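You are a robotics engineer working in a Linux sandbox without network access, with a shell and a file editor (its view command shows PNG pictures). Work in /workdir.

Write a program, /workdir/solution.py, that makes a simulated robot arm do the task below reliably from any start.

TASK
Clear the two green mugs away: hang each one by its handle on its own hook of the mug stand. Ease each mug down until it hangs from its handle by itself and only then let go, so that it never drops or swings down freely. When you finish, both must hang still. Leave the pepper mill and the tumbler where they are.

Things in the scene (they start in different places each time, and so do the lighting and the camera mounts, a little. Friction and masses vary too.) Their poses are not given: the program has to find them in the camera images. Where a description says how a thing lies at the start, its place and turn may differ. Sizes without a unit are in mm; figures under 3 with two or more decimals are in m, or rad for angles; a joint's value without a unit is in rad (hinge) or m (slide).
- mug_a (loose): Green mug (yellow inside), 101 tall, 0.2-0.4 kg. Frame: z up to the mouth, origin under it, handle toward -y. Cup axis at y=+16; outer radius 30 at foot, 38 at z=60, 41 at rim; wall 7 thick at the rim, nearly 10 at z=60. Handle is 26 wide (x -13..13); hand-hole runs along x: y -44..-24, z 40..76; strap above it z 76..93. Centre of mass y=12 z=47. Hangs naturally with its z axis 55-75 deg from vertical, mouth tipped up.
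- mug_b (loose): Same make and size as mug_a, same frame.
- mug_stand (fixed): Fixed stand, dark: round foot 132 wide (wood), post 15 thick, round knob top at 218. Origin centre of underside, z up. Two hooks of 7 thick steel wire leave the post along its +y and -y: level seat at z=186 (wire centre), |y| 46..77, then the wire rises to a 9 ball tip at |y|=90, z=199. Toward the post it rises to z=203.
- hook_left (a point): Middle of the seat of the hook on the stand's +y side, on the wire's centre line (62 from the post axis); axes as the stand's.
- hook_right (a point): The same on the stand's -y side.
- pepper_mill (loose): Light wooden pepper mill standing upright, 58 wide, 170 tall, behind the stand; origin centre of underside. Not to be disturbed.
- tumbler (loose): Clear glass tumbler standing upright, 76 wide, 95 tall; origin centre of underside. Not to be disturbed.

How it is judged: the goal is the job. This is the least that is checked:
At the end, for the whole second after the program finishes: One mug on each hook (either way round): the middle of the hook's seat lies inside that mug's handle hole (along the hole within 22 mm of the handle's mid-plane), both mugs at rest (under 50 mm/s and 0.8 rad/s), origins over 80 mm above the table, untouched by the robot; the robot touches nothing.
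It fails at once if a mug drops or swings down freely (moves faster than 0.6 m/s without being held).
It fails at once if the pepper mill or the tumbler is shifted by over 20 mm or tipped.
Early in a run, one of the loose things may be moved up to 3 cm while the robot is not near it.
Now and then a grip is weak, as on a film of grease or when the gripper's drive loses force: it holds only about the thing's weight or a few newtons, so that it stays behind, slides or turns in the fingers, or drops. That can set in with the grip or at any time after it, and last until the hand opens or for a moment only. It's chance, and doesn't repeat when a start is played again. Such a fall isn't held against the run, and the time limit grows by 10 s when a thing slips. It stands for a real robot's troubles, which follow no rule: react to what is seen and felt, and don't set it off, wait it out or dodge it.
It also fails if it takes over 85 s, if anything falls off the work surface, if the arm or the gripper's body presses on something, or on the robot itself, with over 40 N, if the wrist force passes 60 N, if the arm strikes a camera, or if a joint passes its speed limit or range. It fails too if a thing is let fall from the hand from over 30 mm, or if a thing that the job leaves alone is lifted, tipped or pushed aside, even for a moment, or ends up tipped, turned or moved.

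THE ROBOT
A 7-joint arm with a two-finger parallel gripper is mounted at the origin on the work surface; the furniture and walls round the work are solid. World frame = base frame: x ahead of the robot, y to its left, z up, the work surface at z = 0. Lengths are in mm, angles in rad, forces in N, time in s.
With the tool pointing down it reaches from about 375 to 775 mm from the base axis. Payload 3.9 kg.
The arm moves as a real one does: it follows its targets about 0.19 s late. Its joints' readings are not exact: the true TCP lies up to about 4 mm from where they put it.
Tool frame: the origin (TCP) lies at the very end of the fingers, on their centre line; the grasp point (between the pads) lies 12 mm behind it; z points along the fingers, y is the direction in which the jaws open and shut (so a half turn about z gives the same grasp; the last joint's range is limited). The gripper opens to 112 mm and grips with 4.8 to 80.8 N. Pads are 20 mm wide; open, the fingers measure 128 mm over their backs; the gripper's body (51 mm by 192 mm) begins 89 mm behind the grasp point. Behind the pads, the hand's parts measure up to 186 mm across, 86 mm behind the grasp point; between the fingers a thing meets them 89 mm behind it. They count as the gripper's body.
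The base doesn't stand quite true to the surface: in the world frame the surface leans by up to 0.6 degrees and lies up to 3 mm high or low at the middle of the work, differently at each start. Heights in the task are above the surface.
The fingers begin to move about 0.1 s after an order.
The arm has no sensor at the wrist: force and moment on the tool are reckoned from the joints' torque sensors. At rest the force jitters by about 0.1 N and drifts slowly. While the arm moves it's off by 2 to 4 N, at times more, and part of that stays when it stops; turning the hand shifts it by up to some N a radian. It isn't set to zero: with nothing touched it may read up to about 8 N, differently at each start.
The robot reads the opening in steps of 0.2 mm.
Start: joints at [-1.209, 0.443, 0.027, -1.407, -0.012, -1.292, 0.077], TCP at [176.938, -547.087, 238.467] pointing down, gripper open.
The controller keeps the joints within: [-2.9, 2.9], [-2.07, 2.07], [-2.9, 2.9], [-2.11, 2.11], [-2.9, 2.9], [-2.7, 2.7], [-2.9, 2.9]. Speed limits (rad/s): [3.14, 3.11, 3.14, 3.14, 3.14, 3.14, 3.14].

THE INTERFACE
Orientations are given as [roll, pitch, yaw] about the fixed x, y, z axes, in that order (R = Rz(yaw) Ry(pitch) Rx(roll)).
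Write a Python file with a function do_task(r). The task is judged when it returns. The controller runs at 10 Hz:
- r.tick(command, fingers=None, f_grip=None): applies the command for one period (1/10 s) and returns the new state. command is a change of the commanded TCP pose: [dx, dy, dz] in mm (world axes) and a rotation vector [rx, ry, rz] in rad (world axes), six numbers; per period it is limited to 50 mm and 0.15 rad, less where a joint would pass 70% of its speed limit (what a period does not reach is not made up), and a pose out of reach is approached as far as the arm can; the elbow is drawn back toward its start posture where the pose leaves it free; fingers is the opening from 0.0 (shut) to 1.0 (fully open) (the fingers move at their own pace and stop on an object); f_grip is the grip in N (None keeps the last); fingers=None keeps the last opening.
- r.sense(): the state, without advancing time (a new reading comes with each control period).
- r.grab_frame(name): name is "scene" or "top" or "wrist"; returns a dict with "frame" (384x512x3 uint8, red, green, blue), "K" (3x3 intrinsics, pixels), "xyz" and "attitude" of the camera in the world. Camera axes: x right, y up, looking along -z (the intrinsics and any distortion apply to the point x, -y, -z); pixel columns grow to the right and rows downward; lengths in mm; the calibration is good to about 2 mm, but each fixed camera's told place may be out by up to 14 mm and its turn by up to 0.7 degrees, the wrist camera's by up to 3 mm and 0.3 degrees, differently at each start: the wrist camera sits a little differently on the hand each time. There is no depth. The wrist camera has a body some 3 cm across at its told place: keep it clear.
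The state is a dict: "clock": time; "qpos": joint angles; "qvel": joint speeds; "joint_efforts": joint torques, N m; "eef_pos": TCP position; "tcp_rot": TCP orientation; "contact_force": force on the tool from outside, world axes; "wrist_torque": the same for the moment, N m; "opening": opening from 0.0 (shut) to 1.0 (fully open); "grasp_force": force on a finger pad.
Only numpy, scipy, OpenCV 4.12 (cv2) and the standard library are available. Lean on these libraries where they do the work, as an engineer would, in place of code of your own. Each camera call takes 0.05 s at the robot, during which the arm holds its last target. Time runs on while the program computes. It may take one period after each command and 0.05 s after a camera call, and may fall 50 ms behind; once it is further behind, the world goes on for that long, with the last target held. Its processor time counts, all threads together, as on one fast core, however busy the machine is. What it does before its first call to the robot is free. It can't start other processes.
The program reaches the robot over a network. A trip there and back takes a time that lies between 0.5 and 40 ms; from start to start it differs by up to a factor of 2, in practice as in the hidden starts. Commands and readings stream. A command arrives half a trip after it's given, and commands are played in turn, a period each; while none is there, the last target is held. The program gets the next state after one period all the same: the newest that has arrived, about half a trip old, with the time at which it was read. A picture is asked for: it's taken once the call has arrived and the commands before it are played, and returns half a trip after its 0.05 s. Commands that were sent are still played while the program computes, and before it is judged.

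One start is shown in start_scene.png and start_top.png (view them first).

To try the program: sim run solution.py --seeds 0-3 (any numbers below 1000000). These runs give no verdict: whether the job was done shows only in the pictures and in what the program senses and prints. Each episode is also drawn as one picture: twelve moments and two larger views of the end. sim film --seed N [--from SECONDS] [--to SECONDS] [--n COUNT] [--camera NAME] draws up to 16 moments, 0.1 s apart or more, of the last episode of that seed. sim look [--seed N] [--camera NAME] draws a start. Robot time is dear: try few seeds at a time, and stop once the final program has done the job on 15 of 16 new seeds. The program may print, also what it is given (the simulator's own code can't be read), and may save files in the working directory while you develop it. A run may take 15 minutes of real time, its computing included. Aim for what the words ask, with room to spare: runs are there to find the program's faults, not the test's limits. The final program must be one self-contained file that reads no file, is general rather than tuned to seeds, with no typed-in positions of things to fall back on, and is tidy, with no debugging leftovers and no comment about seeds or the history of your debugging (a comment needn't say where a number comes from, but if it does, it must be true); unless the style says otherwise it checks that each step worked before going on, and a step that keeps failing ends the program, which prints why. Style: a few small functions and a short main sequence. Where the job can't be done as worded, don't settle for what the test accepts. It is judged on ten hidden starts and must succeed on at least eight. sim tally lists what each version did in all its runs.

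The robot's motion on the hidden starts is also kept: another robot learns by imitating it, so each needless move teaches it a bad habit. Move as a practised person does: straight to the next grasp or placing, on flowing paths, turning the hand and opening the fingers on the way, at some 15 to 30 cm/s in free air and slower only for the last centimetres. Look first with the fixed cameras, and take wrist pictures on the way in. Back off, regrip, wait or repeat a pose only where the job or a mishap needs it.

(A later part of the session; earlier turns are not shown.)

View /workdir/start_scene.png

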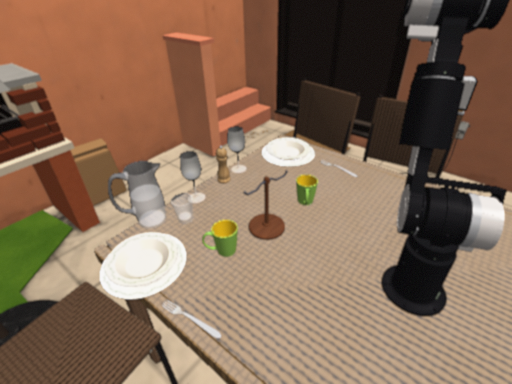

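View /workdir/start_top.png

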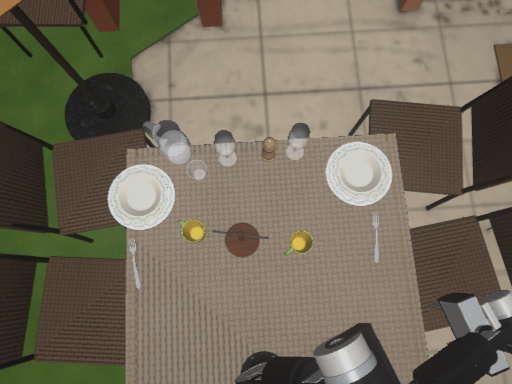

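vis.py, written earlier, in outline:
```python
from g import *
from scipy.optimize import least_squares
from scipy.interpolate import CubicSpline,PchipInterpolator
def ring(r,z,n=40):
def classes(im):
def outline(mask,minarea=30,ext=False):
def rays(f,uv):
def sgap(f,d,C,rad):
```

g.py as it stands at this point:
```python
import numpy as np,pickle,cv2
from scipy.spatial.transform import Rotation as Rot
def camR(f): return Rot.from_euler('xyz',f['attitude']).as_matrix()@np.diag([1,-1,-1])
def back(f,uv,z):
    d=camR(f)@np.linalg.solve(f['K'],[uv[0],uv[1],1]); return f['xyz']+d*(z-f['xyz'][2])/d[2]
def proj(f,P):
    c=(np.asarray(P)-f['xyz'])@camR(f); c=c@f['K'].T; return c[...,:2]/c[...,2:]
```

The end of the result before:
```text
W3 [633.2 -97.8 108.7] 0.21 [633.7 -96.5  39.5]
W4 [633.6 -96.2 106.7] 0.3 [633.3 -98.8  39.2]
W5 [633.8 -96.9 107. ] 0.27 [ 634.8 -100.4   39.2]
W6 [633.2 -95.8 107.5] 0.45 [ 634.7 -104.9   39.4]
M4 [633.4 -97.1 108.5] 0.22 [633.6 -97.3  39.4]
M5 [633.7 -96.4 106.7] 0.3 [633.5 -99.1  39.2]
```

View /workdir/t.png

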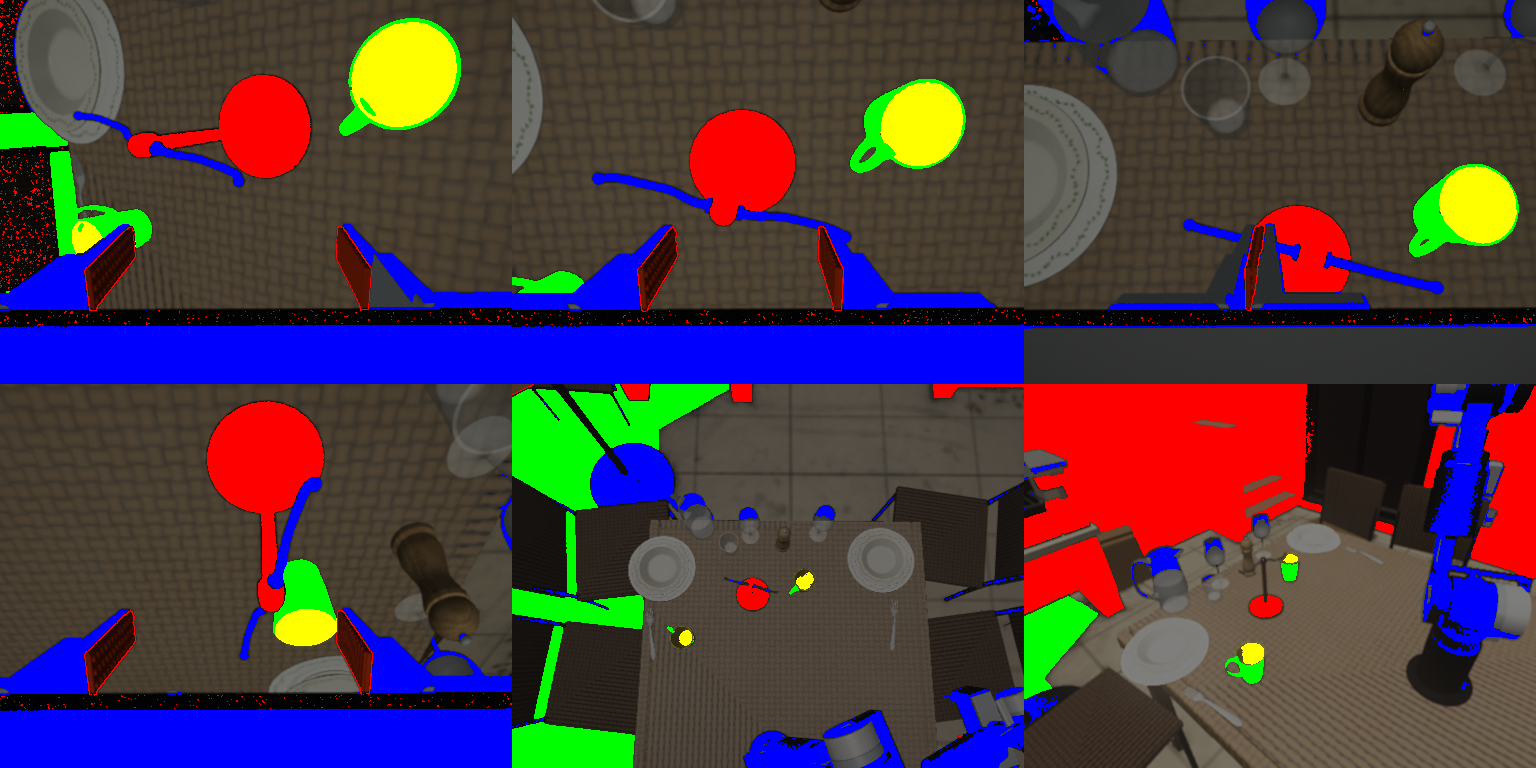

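```bash
cd /workdir; cat > fit2.py <<'EOF'
from vis import *
np.set_printoptions(suppress=True,linewidth=150)
log,fr=pickle.load(open('data/k0.pkl','rb'))
W=[f for n,f,s in fr if n=='wrist'];M=[f for n,f,s in fr if n=='mov']
F=[W[3],W[4],W[5],W[6],M[4],M[5],M[6],M[7]]
C=[classes(f['frame']) for f in F]
def place(P,x): return Rot.from_euler('z',x[3]).apply(P)+x[:3]
# stand
ys=np.array([10,20,30,46,62,77,84,90.])
def stand(x):
    z=np.r_[x[4:11],199]; y=np.linspace(10,90,41); zz=CubicSpline(ys,z)(y)
    w=np.c_[0*y,y,zz]; rw=np.r_[np.full(40,x[11]),x[12]]
    post=np.c_[np.zeros((50,2)),np.linspace(15,195,50)]
    wood=np.vstack([post,[[0,0,x[13]],[0,0,x[15]]]]); rr=np.r_[np.full(50,x[17]),x[14],x[16]]
    foot=np.vstack([ring(x[18],1,60),ring(x[18],x[19],60)])
    return place(np.vstack([w,w*[1,-1,1]]),x),np.r_[rw,rw],place(wood,x),rr,place(foot,x)
x=np.array([597,96,5,-0.25,203,199,192,186,186,187,191,3.5,4.5,208,10,198,10,7.5,66,10.])
D=[(rays(f,outline(c['wire'])[::3]),rays(f,outline(c['wood'],ext=True)[::3])) for f,c in zip(F,C)]
def res(x,D):
    w,rw,wd,rr,ft=stand(x)
    return [(sgap(f,a,w,rw),np.minimum(sgap(f,b,wd,rr),hgap(f,b,ft))) for f,(a,b) in zip(F,D)]
for gate,n in((20,4),(6,4),(2.5,20),(2,20)):
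    E=[(a[np.abs(ra)<gate],b[np.abs(rb)<gate]) for (a,b),(ra,rb) in zip(D,res(x,D))]
    x0=x.copy()
    o=least_squares(lambda v:np.concatenate([np.concatenate(t) for t in res(np.r_[v,x0[n:]],E)]+[0.1*(v-x0[:n])]),x[:n],loss='cauchy',f_scale=gate/4,x_scale=np.where(np.arange(n)==3,.02,1))
    x[:n]=o.x;print(x.round(2),np.median(np.abs(o.fun)))
for f,e in zip(F,E):
    def rr(v):
        w,rw,wd,r_,ft=stand(np.r_[v,x[4:]]);return np.r_[sgap(f,e[0],w,rw),np.minimum(sgap(f,e[1],wd,r_),hgap(f,e[1],ft))]
    o=least_squares(rr,x[:4],loss='cauchy',f_scale=.5,x_scale=[1,1,1,.02]);print('  view',o.x.round(3),np.median(np.abs(o.fun)).round(2))
xs=x
# mug
def mug(x):
    cup=np.vstack([ring(x[4],0),ring(x[5],12),ring(x[6],60),ring(x[7],99.5)])
    k=np.r_[x[9:21]].reshape(6,2);t=np.linspace(0,5,36);h=CubicSpline(range(6),k)(t)
    wv=x[21]+x[23]*((t-2.5)/2.5)**4
    H=np.vstack([np.c_[h[:,0],s*wv,h[:,1]] for s in(1,-1)])
    return place(cup,x),place(ring(x[8],100.5),x),place(H,x),x[22]
x=np.array([633.5,-96.5,6,np.radians(140),29,32,38,41,38.5, 38,82,52,83,64,72,63,52,50,37,36,31, 2,4.5,3.])
F=F[:7];
D=[(rays(f,outline(c['mug'],3)[::2]),rays(f,outline(c['yellow'],200,True)[::3])) for f,c in zip(F,C)]
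def res(x,D):
    cup,rim,H,r=mug(x)
    return [(np.minimum(hgap(f,a,cup),sgap(f,a,H,r)),hgap(f,b,rim)) for f,(a,b) in zip(F,D)]
for gate,n in((12,4),(6,4),(4,24),(2.5,24)):
    E=[(a[np.abs(ra)<gate],b[np.abs(rb)<gate]) for (a,b),(ra,rb) in zip(D,res(x,D))]
    x0=x.copy()
    o=least_squares(lambda v:np.concatenate([np.concatenate(t) for t in res(np.r_[v,x0[n:]],E)]+[0.2*(v-x0[:n])]),x[:n],loss='cauchy',f_scale=gate/4,x_scale=np.where(np.arange(n)==3,.02,1))
    x[:n]=o.x;print(x.round(2),np.median(np.abs(o.fun)))
EOF
time python3 fit2.py
```

```text
[582.2   81.7    7.17  -0.25 203.   199.   192.   186.   186.   187.   191.     3.5    4.5  208.    10.   198.    10.     7.5   66.    10.  ] 1.483050881901911
[581.49  79.37   7.03  -0.25 203.   199.   192.   186.   186.   187.   191.     3.5    4.5  208.    10.   198.    10.     7.5   66.    10.  ] 1.2184497298215349
[581.79  79.73   6.3   -0.25 202.71 203.03 197.   188.94 189.01 189.15 192.83   2.89   3.99 207.31   9.77 198.09   8.86   6.04  64.51  10.07] 0.43345381309089825
[581.92  80.43   6.47  -0.25 203.26 202.79 196.92 188.71 188.86 189.16 193.48   2.87   4.04 207.22   9.99 197.76   8.68   5.74  64.02   9.49] 0.4382898330249667
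  view [580.863  81.245   4.263  -0.242] 0.45
  view [581.806  80.857   5.234  -0.243] 0.33
  view [581.716  79.827   5.543  -0.245] 0.26
  view [581.735  81.23    7.778  -0.252] 0.36
  view [581.17   80.784   4.744  -0.241] 0.4
  view [581.82   80.616   5.268  -0.243] 0.34
  view [582.22   80.425   8.193  -0.247] 0.39
  view [582.     81.186   7.109  -0.251] 0.3
[633.54 -96.94   6.     2.31  29.    32.    38.    41.    38.5   38.    82.    52.    83.    64.    72.    63.    52.    50.    37.    36.    31.
   2.     4.5    3.  ] 0.6125185620748743
[633.55 -97.     5.91   2.31  29.    32.    38.    41.    38.5   38.    82.    52.    83.    64.    72.    63.    52.    50.    37.    36.    31.
   2.     4.5    3.  ] 0.6007919771122797
[633.64 -97.18   4.86   2.31  28.27  32.18  37.35  41.6   38.81  41.27  83.89  52.52  88.65  69.79  76.61  69.28  48.02  50.56  25.18  33.86  21.97
   4.48   0.97   4.74] 0.34909443356222936
[633.64 -97.18   4.86   2.31  28.27  32.18  37.35  41.6   38.81  41.27  83.89  52.52  88.65  69.79  76.61  69.28  48.02  50.56  25.18  33.86  21.97
   4.48   0.97   4.74] 0.3437062195001232

real	0m8.990s
user	0m23.905s
sys	0m0.182s
```

```bash
cd /workdir; python3 -c "
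from g import *
log,fr=pickle.load(open('data/k0.pkl','rb'))
n,f,s=[t for t in fr if t[0]=='wrist'][0]
Rt=Rot.from_euler('xyz',s['tcp_rot']).as_matrix();o=Rt.T@(f['xyz']-s['eef_pos']);Rc=Rt.T@camR(f)
def bp(uv,ax,val):
    d=Rc@np.linalg.solve(f['K'],[*uv,1]);return (o+d*(val-o[ax])/d[ax]).round(1)
for uv in [(134,227),(135,258),(87,266),(92,307),(337,226),(338,258),(368,266),(370,305)]: print(uv,bp(uv,1,-56 if uv[0]<256 else 56))
for uv in [(84,254),(70,254),(10,292),(380,254),(425,292),(256,309),(256,325)]: print(uv,bp(uv,0,10),bp(uv,0,25.5))
cv2.imwrite('t.png',cv2.resize(f['frame'][200:,:,::-1],None,fx=3,fy=3))
"
cat > probe.py <<'EOF'
import numpy as np, pickle
from scipy.spatial.transform import Rotation as Rot
def ori(yaw,tilt=0):
    return Rot.from_euler('z',yaw)*Rot.from_euler('y',-np.radians(tilt))*Rot.from_euler('x',np.pi)
def do_task(r):
    s=r.sense(); log=[]; fr=[]
    p=s['eef_pos'].copy(); R=Rot.from_euler('xyz',s['tcp_rot'])
    def go(q,Q,fingers=None,f=None,v=25,wait=3,tag='',scene=False):
        nonlocal p,R
        d=np.array(q)-p; w=(Q*R.inv()).as_rotvec()
        n=int(max(np.linalg.norm(d)/v,np.linalg.norm(w)/0.09,2))
        u=np.linspace(0,1,n+1); u=3*u**2-2*u**3
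        for k,du in enumerate(np.diff(u)):
            s=r.tick(np.r_[d*du,w*du],fingers,f); log.append(s)
        p=np.array(q,float);R=Q
        for _ in range(wait): s=r.tick(np.zeros(6)); log.append(s)
        print(tag,round(s['clock'],1),(s['eef_pos']-p).round(1),s['qpos'][[3,6]].round(2),s['contact_force'].round(1),s['wrist_torque'].round(2),round(s['opening']*112,1),round(s['grasp_force'],1))
        fr.append((tag,r.grab_frame('wrist'),s))
        if scene: fr.append(('scene',r.grab_frame('scene'),s))
    m=np.array([633.6,-97.1,5]);S=np.array([581.8,80.6,5.5]);a=-0.245;Z=np.array([0,0,1.])
    X=np.array([np.cos(a),np.sin(a),0]);Y=np.cross(Z,X)
    go(m+[0,-20,150],ori(2.31),tag='over')
    go(m+81*Z,ori(2.31),v=10,tag='at')
    go(m+81*Z,ori(2.31),0,25,wait=8,tag='grip')
    go(m+[0,-30,120],ori(2.31),v=10,wait=5,tag='lift')
    hole=S-120*Y+193*Z
    go(hole-50*X+(81-58)*Z-30*Y,ori(a),tag='pre0',scene=True)
    go(hole-50*X+(81-58)*Z,ori(a),v=10,wait=5,tag='pre')
    W=S-62*Y+186*Z
    go(W-50*X+(81-58+7)*Z,ori(a),v=5,wait=5,tag='in',scene=True)
    go(p,R,0,10,wait=3,tag='light')
    for th in (0,10,20,30,40,50,55,60,65,70):
        t=np.radians(th);rr=50+5*min(1,th/30)
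        P=W-X*(rr*np.cos(t)+29*np.sin(t))+Z*(-rr*np.sin(t)+29*np.cos(t))
        Q=ori(a,th*15/65)
        go(P+Q.apply([0,0,20]),Q,v=3,wait=4,tag=f'arc{th}',scene=True)
    go(p,R,0,5,wait=3,tag='lighter')
    go(p,R,0.8,5,wait=5,tag='open')
    go(p,R,0.9,5,wait=5,tag='open')
    go(p-R.apply([0,0,70]),R,v=10,wait=5,tag='away',scene=True)
    go(p-60*Y+[0,0,20],Rot.from_rotvec(0.7*X)*ori(a),v=10,wait=5,tag='side',scene=True)
    pickle.dump((log,fr),open('/workdir/data/e1.pkl','wb'))
EOF
sim run probe.py --seeds 0; python3 -c "
from g import *
log,fr=pickle.load(open('data/e1.pkl','rb'))
c=[cv2.putText(f['frame'][:320,:,::-1].copy(),n,(5,20),0,.7,(255,255,255),2) for n,f,s in fr if n!='scene']
c+= [c[0]*0]*(-len(c)%4)
cv2.imwrite('t2.png',np.vstack([np.hstack(c[i:i+4]) for i in range(0,len(c),4)]))"
```

View /workdir/t2.png

```text
(134, 227) [  7.1 -56.   -1.4]
(135, 258) [-10.4 -56.   -4. ]
(87, 266) [ 10.5 -56.  -57.3]
(92, 307) [ -8.  -56.  -57.3]
(337, 226) [ 8.8 56.  -4.5]
(338, 258) [ -7.  56. -11.]
(368, 266) [ 12.4  56.  -60.9]
(370, 305) [ -1.1  56.  -66.9]
(84, 254) [ 10.  -63.3 -44.5] [ 25.5 -45.1 -79.4]
(70, 254) [ 10.  -69.4 -44.5] [ 25.5 -49.8 -79.4]
(10, 292) [ 10.  -74.1 -76.9] [  25.5  -53.4 -104. ]
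(380, 254) [ 10.   66.4 -44.2] [ 25.5  53.7 -79.1]
(425, 292) [ 10.   71.6 -76.6] [  25.5   57.6 -103.8]
(256, 309) [ 10.   12.3 -87.4] [  25.5   12.4 -112.1]
(256, 325) [ 10.   12.3 -95.9] [  25.5   12.5 -118.6]
seed 0: stopped at 7.67 s: the arm or the gripper's body pressed on something with over 40 N (arm upper2 on dining_table_c1) (7.67 s)
  peaks (forces smoothed over 0.04 s; joint_speed as a share of its limit): {'wrist_N': 42.54, 'joint_speed': 0.7}
  printed:
    over 3.3 [-38.5 -33.9   6.4] [-1.18  2.89] [  2.4 -10.3  -3.1] [-1.72 -0.51  0.48] 112.0 0.0
    at 4.4 [-40.7 -35.1   5.4] [-1.27  2.89] [  2.2 -10.2  -4.4] [-1.68 -0.54  0.45] 112.0 0.0
    grip 5.4 [-40.9 -35.5   4.7] [-1.27  2.89] [  1.9 -11.8  -2.6] [-2.07 -0.59  0.35] 6.2 5.7
    lift 6.4 [-40.9 -35.1   4.2] [-1.21  2.89] [ 2.7 -9.4 -6.8] [-1.59 -0.58  0.44] 4.3 25.0
seed 0 drawn, picture: /workdir/pics/film_4_0.png
1 run
Traceback (most recent call last):
  File "<string>", line 3, in <module>
    log,fr=pickle.load(open('data/e1.pkl','rb'))
                       ~~~~^^^^^^^^^^^^^^^^^^^^
FileNotFoundError: [Errno 2] No such file or directory: 'data/e1.pkl'
```

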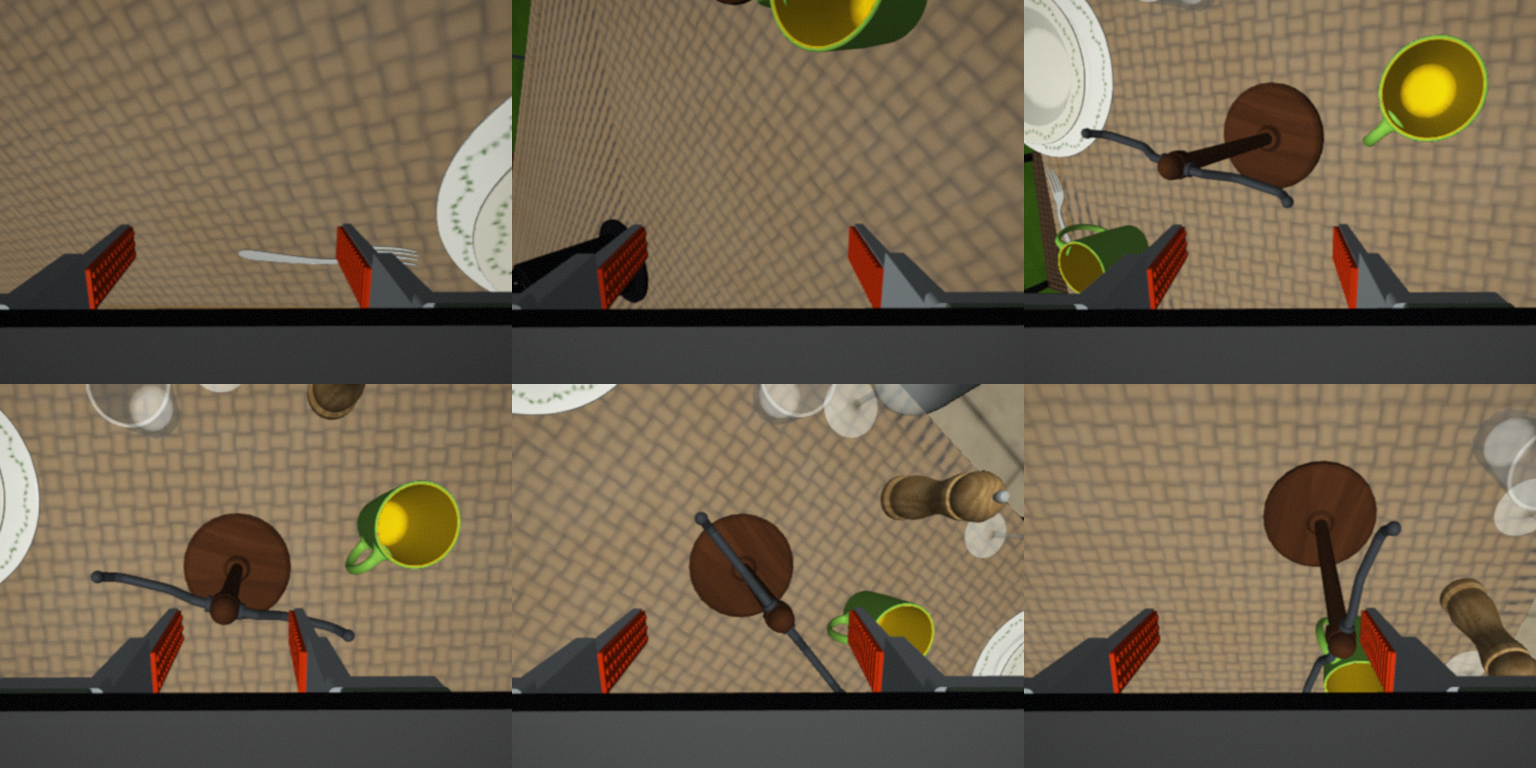

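```bash
cd /workdir; for s in $(seq 70 169); do p=$(sim look --seed $s --camera top | awk '{print $2}'); mv $p looks/top_$s.png; done; cat > top.py <<'EOF'
from vis import *
np.set_printoptions(suppress=True,linewidth=150)
f0=pickle.load(open('data/p0.pkl','rb'))['top']
def bal(im):
    h,s,v=cv2.split(cv2.cvtColor(im,cv2.COLOR_RGB2HSV))
    cloth=np.median(im[::4,::4][((h>5)&(h<28)&(s>15)&(s<130)&(v>70))[::4,::4]],axis=0)
    return cv2.split(im*(np.array([150,132,108])/cloth).astype(np.float32))
def backs(f,uv,z):
    d=rays(f,uv);return f['xyz']+d*((z-f['xyz'][2])/d[:,2:])
out=[];L=[]
for sd in range(10,170):
    im=cv2.imread(f'looks/top_{sd}.png')[...,::-1].copy();f=dict(f0,frame=im,xyz=np.array([369,20,1420.]),attitude=np.array([.17,0,-1.571]))
    r,g,b=bal(im)
    green=(g>1.06*r+2)&(g>1.3*b+3);yellow=~green&(g>.7*r)&(g>1.7*b+8)
    wood=(r>1.35*g)&(g<95);wire=(r<1.2*b)&(g<105)
    mug=cv2.morphologyEx((green|yellow).astype(np.uint8),cv2.MORPH_CLOSE,np.ones((3,3)))
    n,lab,st,ce=cv2.connectedComponentsWithStats(mug)
    ms=[]
    for i in range(1,n):
        if 150<st[i,4]<900 and yellow[lab==i].sum()>80:
            m=(lab==i).astype(np.uint8);dt=cv2.distanceTransform(m,cv2.DIST_L2,5);c=np.argwhere(dt>dt.max()-1.5).mean(0)[::-1]
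            P=backs(f,c[None],95)[0];G=backs(f,np.argwhere(m&green)[:,::-1],75)-P;G=G[np.hypot(*G.T[:2])>50]
            ms.append([*P[:2],np.degrees(np.arctan2(*G.mean(0)[1::-1])) if len(G) else np.nan])
    w=cv2.morphologyEx(wood.astype(np.uint8),cv2.MORPH_CLOSE,np.ones((5,5)));w[:120]=0;w[:,:150]=0;w[:,370:]=0;w[300:]=0
    dt=cv2.distanceTransform(w,cv2.DIST_L2,5);c=np.argwhere(dt>dt.max()-1.5).mean(0)[::-1];S=backs(f,c[None],10)[0]
    ang=np.radians(np.arange(-60,61,2));y=np.r_[-90:-20:4,22:92:4]
    sc=[cv2.remap(np.clip(1.45-r/(b+1),0,.5)*(g<120).astype(np.float32),*proj(f,np.c_[S[0]-y*np.sin(a),S[1]+y*np.cos(a),0*y+192]).astype(np.float32).T[:,None],cv2.INTER_LINEAR).mean() for a in ang]
    ms.sort(key=lambda m:m[1])
    if len(ms)!=2: print(sd,ms);continue
    L.append([sd,*S[:2],np.degrees(ang[np.argmax(sc)]),*ms[0],*ms[1]])
L=np.array(L);np.save('data/layouts.npy',L)
print(np.nanpercentile(L,[0,2,10,50,90,98,100],axis=0).round(0), np.isnan(L).sum())
ex=L[:,6]%360-np.degrees(np.arctan2(L[:,5],L[:,4]));print(np.sort(ex).round()[-30:])
for k in(4,7):print(np.sort(np.hypot(*(L[:,k:k+2]-L[:,1:3]).T)).round()[:30])
print(np.sort(np.hypot(*(L[:,4:6]-L[:,7:9]).T)).round()[:10])
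EOF
python3 top.py
```

```text
[[  10.  434. -141.  -34.  330. -372.   24.  359.   87.   34.]
 [  13.  470. -112.  -26.  351. -354.   34.  374.  107.   37.]
 [  26.  501.  -81.  -20.  384. -311.   49.  395.  144.   57.]
 [  90.  572.   11.   -2.  482. -224.   91.  468.  254.   95.]
 [ 153.  661.  101.   18.  570. -149.  132.  543.  331.  124.]
 [ 166.  705.  135.   34.  607. -103.  149.  582.  362.  146.]
 [ 169.  712.  156.   44.  629.  -80.  161.  638.  376.  159.]] 3
[147. 148. 149. 151. 152. 152. 152. 153. 153. 153. 153. 153. 154. 154. 156. 156. 157. 158. 161. 161. 162. 162. 163. 165. 168. 169. 170. 171. 171.
 183.]
[116. 133. 137. 139. 140. 148. 150. 150. 153. 154. 157. 157. 158. 166. 166. 167. 168. 169. 170. 171. 171. 172. 172. 175. 176. 177. 178. 186. 187.
 187.]
[117. 125. 134. 143. 149. 153. 154. 154. 157. 158. 159. 160. 161. 164. 167. 168. 169. 171. 172. 172. 174. 176. 177. 180. 180. 183. 186. 188. 188.
 188.]
[291. 308. 309. 310. 315. 322. 328. 328. 332. 339.]
```

```bash
cd /workdir; python3 - <<'EOF'
s=open('probe.py').read()
s=s.replace("    go(m+[0,-20,150],ori(2.31),tag='over')","    go([420,-330,220],ori(.5),wait=0,tag='mid')\n    go(m+[0,-20,150],ori(2.31),tag='over')")
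s=s.replace("    pickle.dump((log,fr),open('/workdir/data/e1.pkl','wb'))\n","").replace("        if scene:","        pickle.dump((log,fr),open('/workdir/data/e1.pkl','wb'))\n        if scene:").replace("0.09,2","0.08,2")
open('probe.py','w').write(s)
EOF
sim run probe.py --seeds 0; python3 -c "
from g import *
log,fr=pickle.load(open('data/e1.pkl','rb'))
c=[cv2.putText(f['frame'][:320,:,::-1].copy(),n,(5,20),0,.7,(255,255,255),2) for n,f,s in fr if n!='scene'][1:]
c+= [c[0]*0]*(-len(c)%4)
cv2.imwrite('t2.png',np.vstack([np.hstack(c[i:i+4]) for i in range(0,len(c),4)]))"
```

View /workdir/t2.png

```text
seed 0: ran (28.9 s)
  peaks (forces smoothed over 0.04 s; joint_speed as a share of its limit): {'wrist_N': 7.41, 'joint_speed': 0.58}
  printed:
    mid 2.1 [-9.7 -6.1  3.7] [-1.63 -0.96] [-7.2 -3.9 -4.3] [-0.9   1.22  0.37] 112.0 0.0
    over 4.7 [ 0.4 -1.6  0.8] [-1.4  -2.23] [  0.8 -10.7  -3. ] [-1.74 -0.26  0.48] 112.0 0.0
    at 5.7 [-0.3 -0.4  1.1] [-1.45 -2.24] [  1.8 -11.1  -2.9] [-1.83 -0.44  0.52] 112.0 0.0
    grip 6.8 [-0.  -0.3  0.5] [-1.43 -2.29] [ 1.8 -9.7 -6.1] [-1.59 -0.48  0.47] 80.5 25.0
    lift 7.8 [-0.5 -3.3  0.5] [-1.36 -2.36] [ 3.6 -8.9 -6.6] [-1.41 -0.82  0.45] 80.5 25.0
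    pre0 11.2 [1.2 2.1 1.2] [-1.59  0.11] [-5.5 -0.3 -7.2] [-0.28  1.09  0.23] 80.3 25.0
    pre 12.2 [-0.1  2.2  0.6] [-1.59  0.2 ] [-3.5 -0.2 -6.2] [-0.21  0.69  0.13] 80.3 25.0
    in 13.8 [0.5 2.2 0.3] [-1.57  0.34] [-5.3 -0.5 -5.5] [-0.22  0.98  0.2 ] 80.3 25.0
    light 14.4 [ 0.1 -0.4 -0.1] [-1.58  0.35] [-6.   0.  -5.1] [-0.11  1.09  0.25] 80.7 10.0
    arc0 15.6 [ 0.1 -0.4  0.9] [-1.62  0.35] [-5.4 -1.2 -4.2] [-0.36  0.98  0.18] 80.7 10.0
    arc10 16.4 [-0.1 -0.2  0.2] [-1.68  0.38] [-5.6  0.2 -5.3] [-0.05  1.13  0.23] 80.7 10.0
    arc20 17.2 [ 0.1 -0.2  0.9] [-1.75  0.4 ] [-4.7 -0.1 -3.1] [-0.09  0.94  0.17] 80.7 10.0
    arc30 18.1 [-0.1 -0.2  0.8] [-1.81  0.42] [-5.3  1.2 -3.6] [0.09 1.18 0.21] 80.7 10.0
    arc40 18.9 [-0.2 -0.4  0.7] [-1.85  0.45] [-6.3  0.1 -4.6] [-0.09  1.45  0.15] 80.5 10.0
    arc50 19.7 [ 0.2 -0.2  2.2] [-1.9   0.47] [-5.5  1.  -4.1] [0.1  1.38 0.15] 80.5 10.0
    arc55 20.4 [ 0.7 -0.3  1.2] [-1.91  0.48] [-3.9  0.  -2.7] [-0.13  0.95  0.13] 80.5 10.0
    arc60 21.1 [ 0.5 -0.3  1. ] [-1.93  0.5 ] [-2.5 -0.4 -0.4] [-0.22  0.51  0.18] 80.5 10.0
    arc65 21.8 [ 0.5 -0.3  1. ] [-1.94  0.51] [-0.3  0.7 -0.2] [-0.13  0.14  0.22] 80.5 10.0
    arc70 22.6 [ 0.7 -0.3  1.1] [-1.96  0.52] [-0.4  0.6  1.5] [-0.12  0.08  0.23] 80.7 10.0
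    lighter 23.2 [ 0.7 -0.6  1. ] [-1.96  0.52] [-0.2  0.4  0.6] [-0.13  0.12  0.23] 80.7 5.0
    open 23.9 [-1.  -0.7 -0.4] [-1.96  0.52] [-4.3  0.2 -4.7] [-0.03  1.32  0.14] 89.5 0.0
    open 24.7 [ 0.  -0.4  0.7] [-1.96  0.52] [-4.4 -0.4 -4.4] [-0.11  1.31  0.11] 100.9 0.0
    away 26.0 [-0.1 -0.7  0.1] [-1.91  0.54] [-4.4 -0.5 -2.8] [-0.07  1.18  0.09] 100.9 0.0
    side 27.5 [0.4 0.3 2.1] [-1.69 -0.5 ] [-3.7  0.3 -1.5] [-0.85  0.62  0.52] 100.9 0.0
seed 0 drawn, picture: /workdir/pics/film_5_0.png
1 run
```

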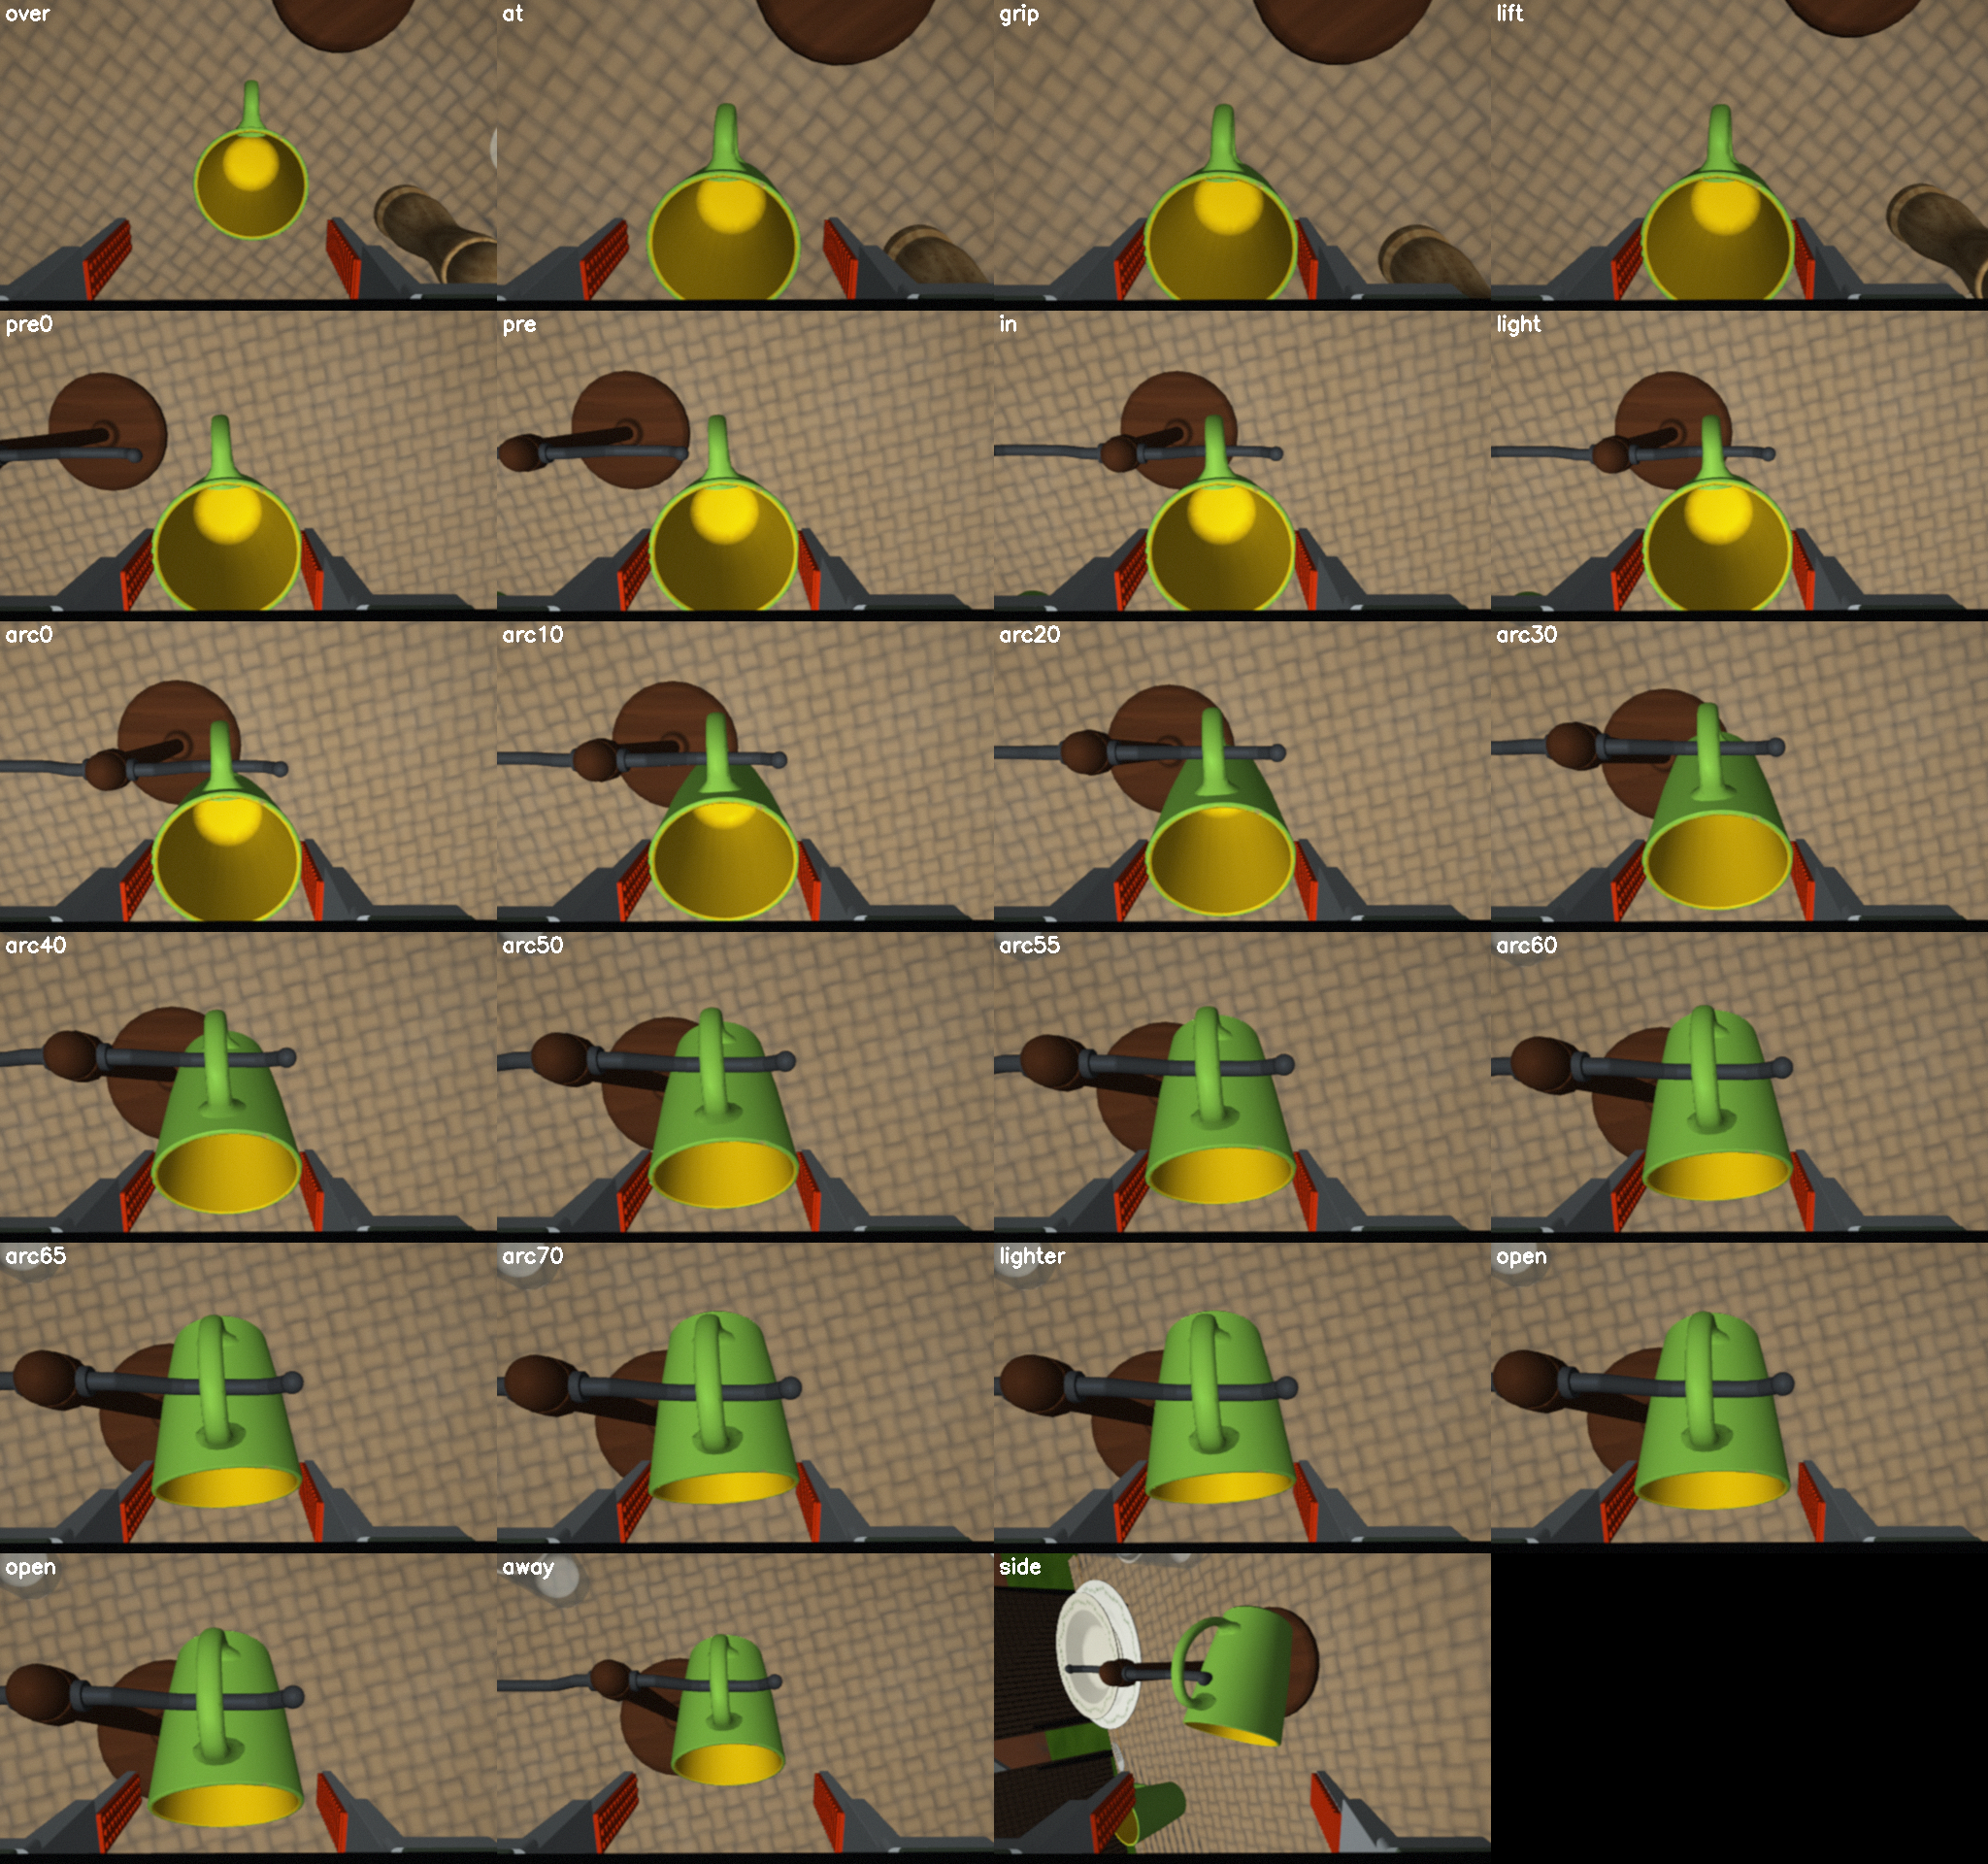

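```bash
cd /workdir; export OMP_NUM_THREADS=1 OPENBLAS_NUM_THREADS=1; cat >> vis.py <<'EOF'
def classes(im):
    h,s,v=cv2.split(cv2.cvtColor(im[::4,::4],cv2.COLOR_RGB2HSV))
    cloth=np.median(im[::4,::4][(h>5)&(h<28)&(s>15)&(s<130)&(v>70)],axis=0)
    r,g,b=cv2.split(cv2.GaussianBlur(im,(3,3),0.6)*(np.array([150,132,108])/cloth).astype(np.float32))
    green=(g>1.06*r+2)&(g>1.3*b+3)
    yellow=~green&(g>0.7*r)&(g>1.9*b+8)
    dark=(g<88)&~green&~yellow
    wire=dark&(r<1.3*b)&(g>25)
    pad=(r>2.6*g+10)
    return dict(green=green,yellow=yellow,mug=green|yellow,wire=wire,wood=dark&~wire,pad=pad)
K3=np.ones((3,3),np.uint8)
def edges(f,mask,avoid,rows,n=250):
    m=cv2.morphologyEx(mask.view(np.uint8),cv2.MORPH_CLOSE,K3);m=cv2.morphologyEx(m,cv2.MORPH_OPEN,K3)
    e=cv2.morphologyEx(m,cv2.MORPH_GRADIENT,cv2.getStructuringElement(cv2.MORPH_CROSS,(3,3)))
    e[cv2.dilate(cv2.morphologyEx(avoid.view(np.uint8),cv2.MORPH_OPEN,K3),K3,iterations=3)>0]=0;e[rows:]=0
    uv=np.argwhere(e)[:,::-1];return rays(f,uv[np.random.default_rng(0).permutation(len(uv))[:n]])
EOF
cat > fit3.py <<'EOF'
from vis import *
from scipy.sparse import lil_matrix
np.set_printoptions(suppress=True,linewidth=170)
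log,fr=pickle.load(open('data/e1.pkl','rb'));fr=[t for t in fr if t[0]!='scene']
log0,fr0=pickle.load(open('data/k0.pkl','rb'))
W=[f for n,f,s in fr0 if n=='wrist']
def place(P,x): return Rot.from_euler('xyz',x[3:6]).apply(P)+x[:3]
# stand
F=W[3:7]+[f for n,f,s in fr if n in('pre0','pre','in','arc0','side')];C=[classes(f['frame']) for f in F]
def stand(x,p):
    y=np.linspace(12,x[0],40); zz=np.interp(y,[12,20,46,77,x[0]],x[1:6])
    w=np.c_[0*y,y,zz]; rw=np.r_[np.full(39,x[6]),x[7]]
    post=np.c_[np.zeros((50,2)),np.linspace(15,195,50)]
    wood=np.vstack([post,[[0,0,x[8]],[0,0,x[10]]]]); rr=np.r_[np.full(50,x[12]),x[9],x[11]]
    foot=np.vstack([ring(x[13],1,60),ring(x[13],x[14],60)]);p=np.r_[p[:3],0,0,p[3]]
    return place(np.vstack([w,w*[1,-1,1]]),p),np.r_[rw,rw],place(wood,p),rr,place(foot,p)
x=np.array([90,203,201,186,186,199,3.5,4.5,208,10,198,9,7,66,10.]);p=np.array([581.8,80.6,5.5,-.245])
D=[(edges(f,c['wire'],c['mug'],222,900),edges(f,c['wood'],c['mug']|c['wire'],222,900)) for f,c in zip(F,C)]
def rs(x,p,f,d):
    w,rw,wd,rr,ft=stand(x,p);return sgap(f,d[0],w,rw),np.minimum(sgap(f,d[1],wd,rr),hgap(f,d[1],ft))
E=[tuple(a[np.abs(g)<4][:200] for a,g in zip(d,rs(x,p,f,d))) for f,d in zip(F,D)]
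o=least_squares(lambda v:np.concatenate([np.concatenate(rs(v[4:],v[:4],f,e)) for f,e in zip(F,E)]+[.3*(v[4:]-x)]),np.r_[p,x],loss='cauchy',f_scale=.7,x_scale=np.r_[1,1,1,.02,np.ones(15)])
print(o.x.round(2),np.median(np.abs(o.fun)));xs=o.x[4:]
for nm,xx in(('fit',xs),('nom',x)):
  for f,e in zip(F,E):
    o=least_squares(lambda v:np.concatenate(rs(xx,v,f,e)),p,loss='cauchy',f_scale=.7,x_scale=[1,1,1,.02]);print(nm,o.x.round(3),np.median(np.abs(o.fun)).round(2))
# mug
G=[('w',f,None) for f in W[3:6]]+fr[1:]
C=[classes(f['frame']) for n,f,s in G]
D=[(edges(f,c['mug'],c['wire']|c['pad'],300,700),edges(f,c['yellow'],c['wire']|c['pad'],300,400)) for (n,f,s),c in zip(G,C)]
def mug(x,p):
    cup=np.vstack([ring(x[0],0),ring(x[1],12),ring(x[2],60),ring(x[3],99.5)])-[0,0,101]
    k=x[5:17].reshape(6,2);t=np.linspace(0,5,36);h=CubicSpline(range(6),k)(t)
    wv=x[17]+x[19]*((t-2.5)/2.5)**4
    H=np.vstack([np.c_[h[:,0],s*wv,h[:,1]-101] for s in(1,-1)])
    return place(cup,p),place(ring(x[4],-.5),p),place(H,p),x[18]
def rm(x,p,f,d):
    cup,rim,H,r=mug(x,p);return np.minimum(hgap(f,d[0],cup),sgap(f,d[0],H,r)),hgap(f,d[1],rim)
x=np.array([28.5,32,37.5,41.3,38.8, 40,84,52,86,67,75,67,50,50,28,35,23, 2.5,3.5,3.])
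P=[];E=[]
for (n,f,s),d in zip(G,D):
    if n in('w','over','at','grip'): p=np.array([633.6,-97.1,106,0,0,2.31])
    elif n in('away','side'): p=P[-1].copy()
    else:
        R=Rot.from_euler('xyz',s['tcp_rot']);p=np.r_[s['eef_pos']-R.apply([0,0,20]),0,P[-1][4],s['tcp_rot'][2]]
    for gate in(15,6,3):
        e=tuple(a[np.abs(g)<gate][:200] for a,g in zip(d,rm(x,p,f,d)))
        p=least_squares(lambda v:np.concatenate(rm(x,v,f,e)),p,loss='cauchy',f_scale=gate/4,x_scale=[1,1,1,.02,.02,.02]).x
    P.append(p);E.append(e)
sel=[0,1,2,3,4,8,12,14,16,19,22,23];
for it in range(2):
    n=len(sel);S=lil_matrix((sum(len(E[i][0])+len(E[i][1]) for i in sel)+20,20+6*n));S[:,:20]=1;k=0
    for j,i in enumerate(sel): m=len(E[i][0])+len(E[i][1]);S[k:k+m,20+6*j:26+6*j]=1;k+=m
    o=least_squares(lambda v:np.concatenate([np.concatenate(rm(v[:20],v[20+6*j:26+6*j],G[i][1],E[i])) for j,i in enumerate(sel)]+[.3*(v[:20]-x)]),np.r_[x,np.ravel([P[i] for i in sel])],jac_sparsity=S,loss='cauchy',f_scale=.6,x_scale=np.r_[np.ones(20),[1,1,1,.02,.02,.02]*n],max_nfev=40)
    x=o.x[:20];print(x.round(1),np.median(np.abs(o.fun)))
a=-.245;Wp=np.array([581.8,80.6,5.5+186])-62*np.array([-np.sin(a),np.cos(a),0])
for (n,f,s),e,p in zip(G,E,P):
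    o=least_squares(lambda v:np.concatenate(rm(x,v,f,e)),p,loss='cauchy',f_scale=.6,x_scale=[1,1,1,.02,.02,.02]);p=o.x
    R=Rot.from_euler('xyz',p[3:]);t=''
    if s: t=f"inhand {Rot.from_euler('xyz',s['tcp_rot']).inv().apply(p[:3]-s['eef_pos']).round(1)} wire_in_mug {(R.inv().apply(Wp-p[:3])+[0,0,101]).round(1)} rim-wire {Rot.from_euler('z',-a).apply(p[:3]-Wp).round(1)} com {Rot.from_euler('z',-a).apply(p[:3]+R.apply([4,0,-54])-Wp).round(1)}"
    print(n,p[:3].round(1),np.degrees(p[3:]).round(1),np.median(np.abs(o.fun)).round(2),t)
EOF
time python3 fit3.py
```

```text
[581.19  80.69   4.75  -0.25  90.14 205.64 203.03 189.87 188.59 199.46   3.5    4.7  208.15   9.79 200.46  10.87   7.03  65.15  12.84] 0.614484567144379
fit [581.018  79.861   4.445  -0.241] 0.61
fit [581.628  80.702   3.383  -0.243] 0.52
fit [582.047  79.747   0.529  -0.242] 0.49
fit [581.493  80.838   5.313  -0.263] 0.47
fit [580.33   81.353   5.018  -0.242] 0.38
fit [580.502  81.065   5.059  -0.24 ] 0.38
fit [581.291  81.245   4.15   -0.245] 0.41
fit [581.382  81.087   4.168  -0.245] 0.38
fit [581.077  79.958   5.495  -0.248] 0.66
nom [580.688  80.445   5.381  -0.244] 0.6
nom [580.593  81.076   2.313  -0.245] 0.52
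nom [581.259  79.723   2.398  -0.252] 0.48
nom [581.567  79.922   5.526  -0.271] 0.48
nom [580.379  82.766   3.565  -0.246] 0.36
nom [580.52   82.238   3.764  -0.242] 0.42
nom [581.049  82.113   2.518  -0.245] 0.41
nom [581.112  81.983   2.7    -0.244] 0.39
nom [581.223  80.457   6.338  -0.249] 0.75
[28.5 32.  37.5 41.3 38.8 40.  84.  52.  86.  67.  75.  67.  50.  50.  28.  35.  23.   2.5  3.5  3. ] 0.33771244275379375
[28.6 32.1 37.5 41.3 38.7 40.1 84.  52.  86.1 67.1 75.1 67.6 49.7 50.  27.9 35.  23.   1.8  3.7  3.1] 0.32725428126105083
w [633.2 -97.9 110.2] [  0.3   0.4 131. ] 0.31 
w [633.7 -95.5 109. ] [ -0.4  -0.6 133. ] 0.45 
w [633.6 -96.  109.2] [ -0.2  -0.3 132.4] 0.49 
over [633.4 -98.9 108.4] [ -1.1   0.6 132.3] 0.34 inhand [15.1 12.9 47.4] wire_in_mug [132.3 -32.6 185. ] rim-wire [ 93.6 -99.7 -83.1] com [  91.4  -96.9 -137.1]
at [634.2 -98.4 107.5] [  0.2   0.2 132. ] 0.31 inhand [ -1.2   0.  -20.4] wire_in_mug [133.1 -29.2 185.7] rim-wire [ 94.2 -99.  -84. ] com [  91.  -97. -138.]
grip [634.9 -98.3 107.7] [  0.2   0.3 132. ] 0.29 inhand [ -1.5   0.4 -21.2] wire_in_mug [133.3 -28.7 185.6] rim-wire [ 94.9 -98.7 -83.8] com [  91.7  -96.7 -137.8]
lift [ 634.3 -131.3  146.8] [  0.2   0.4 131.8] 0.27 inhand [ -1.5   0.3 -21.3] wire_in_mug [157.8 -50.7 147. ] rim-wire [ 102.3 -130.8  -44.7] com [  99.2 -129.   -98.7]
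pre0 [497.  -51.4 238.5] [  3.8   1.3 -10.4] 0.28 inhand [ -0.8   0.9 -15.8] wire_in_mug [56.6 80.1 49.9] rim-wire [-50.2 -86.6  47. ] com [-47.7 -82.9  -7. ]
pre [503.2 -22.  237.8] [  3.8   1.4 -10.5] 0.29 inhand [ -0.7   0.8 -15.7] wire_in_mug [55.9 50.3 52.7] rim-wire [-51.4 -56.6  46.3] com [-48.9 -52.9  -7.7]
in [517.8  34.1 237.8] [  4.    1.3 -10.6] 0.29 inhand [ -0.7   0.9 -16. ] wire_in_mug [51.6 -7.5 56.2] rim-wire [-50.8   1.4  46.3] com [-48.2   5.3  -7.6]
light [517.5  31.6 237.2] [  4.1   1.4 -11. ] 0.3 inhand [ -0.7   0.8 -15.9] wire_in_mug [51.6 -4.8 56.8] rim-wire [-50.5  -1.1  45.7] com [-48.1   2.9  -8.2]
arc0 [517.   31.8 217. ] [  3.8  -3.5 -11.2] 0.28 inhand [ -1.2   0.7 -15.6] wire_in_mug [49.4 -3.3 72.6] rim-wire [-51.   -1.1  25.5] com [-43.9   2.8 -28.1]
arc10 [510.5  33.5 206.4] [  3.4 -14.8 -11.5] 0.26 inhand [ -2.    0.8 -15.2] wire_in_mug [52.  -3.3 72. ] rim-wire [-57.7  -1.   14.9] com [-40.2   3.  -36.2]
arc20 [506.2  34.6 196. ] [  1.  -23.8  -6.8] 0.32 inhand [ -2.7   0.7 -14.8] wire_in_mug [54.7 -7.4 72.1] rim-wire [-62.2  -0.9   4.5] com [-37.1   3.2 -43.3]
arc30 [503.6  35.1 184.2] [  3.1 -33.3 -11.7] 0.28 inhand [ -3.4   0.9 -14.7] wire_in_mug [58.2 -3.2 71.6] rim-wire [-64.8  -1.1  -7.3] com [-32.    3.2 -50.1]
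arc40 [504.5  34.7 173.6] [  3.4 -42.8 -12. ] 0.32 inhand [ -3.8   0.9 -15.1] wire_in_mug [59.  -2.8 70.9] rim-wire [-63.8  -1.3 -17.9] com [-24.4   3.3 -54.7]
arc50 [507.7  34.1 164.2] [  3.  -51.1 -11.7] 0.31 inhand [ -4.4   0.9 -14.8] wire_in_mug [59.3 -2.9 71. ] rim-wire [-60.6  -1.1 -27.3] com [-16.3   3.5 -58. ]
arc55 [510.1  33.6 157.6] [  3.1 -56.6 -11.9] 0.32 inhand [ -4.9   0.8 -14.3] wire_in_mug [60.3 -2.8 71.3] rim-wire [-58.1  -1.  -33.9] com [-11.1   3.7 -60.3]
arc60 [512.6  32.9 152.3] [  5.2 -61.  -14.3] 0.31 inhand [ -5.1   0.9 -13.9] wire_in_mug [61.2 -1.3 71.4] rim-wire [-55.6  -1.1 -39.2] com [ -6.6   3.5 -61.8]
arc65 [515.7  32.2 146.6] [  2.1 -65.8 -11. ] 0.29 inhand [ -5.5   0.8 -13. ] wire_in_mug [62.4 -2.9 71.7] rim-wire [-52.4  -1.  -44.9] com [ -1.7   3.7 -63.3]
arc70 [519.3  31.3 141.9] [  0.6 -70.3  -9.3] 0.31 inhand [ -5.7   0.8 -12.3] wire_in_mug [63.1 -3.3 72. ] rim-wire [-48.7  -0.9 -49.6] com [  3.3   3.9 -64.1]
lighter [519.4  31.2 141.7] [  0.4 -70.6  -9.2] 0.33 inhand [ -5.6   0.6 -12.2] wire_in_mug [63.1 -3.2 71.9] rim-wire [-48.6  -1.1 -49.8] com [  3.5   3.7 -64. ]
open [517.7  33.8 146.7] [  5.8 -67.  -17.3] 0.3 inhand [ -4.6  -1.9 -18.5] wire_in_mug [61.1 -1.  71.7] rim-wire [-50.8   1.  -44.8] com [  0.4   3.5 -62.1]
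open [515.8  32.4 149.1] [ -6.  -64.8  -4. ] 0.33 inhand [ -6.5   0.4 -20.5] wire_in_mug [60.4 -5.3 71.6] rim-wire [-52.4  -0.7 -42.4] com [ -1.9   2.5 -61.7]
away [515.9  33.2 149.7] [ -3.9 -65.   -6.4] 0.39 inhand [-6.3 -0.8 48.4] wire_in_mug [59.9 -5.  71.1] rim-wire [-52.5   0.  -41.8] com [ -1.9   3.1 -61. ]
side [516.   29.8 149.2] [ -3.9 -65.9  -6. ] 0.49 inhand [ 7.9  2.1 90.4] wire_in_mug [59.6 -1.9 71.1] rim-wire [-51.5  -3.2 -42.3] com [ -0.7   0.2 -60.6]

real	0m22.648s
user	0m22.238s
sys	0m0.273s
```

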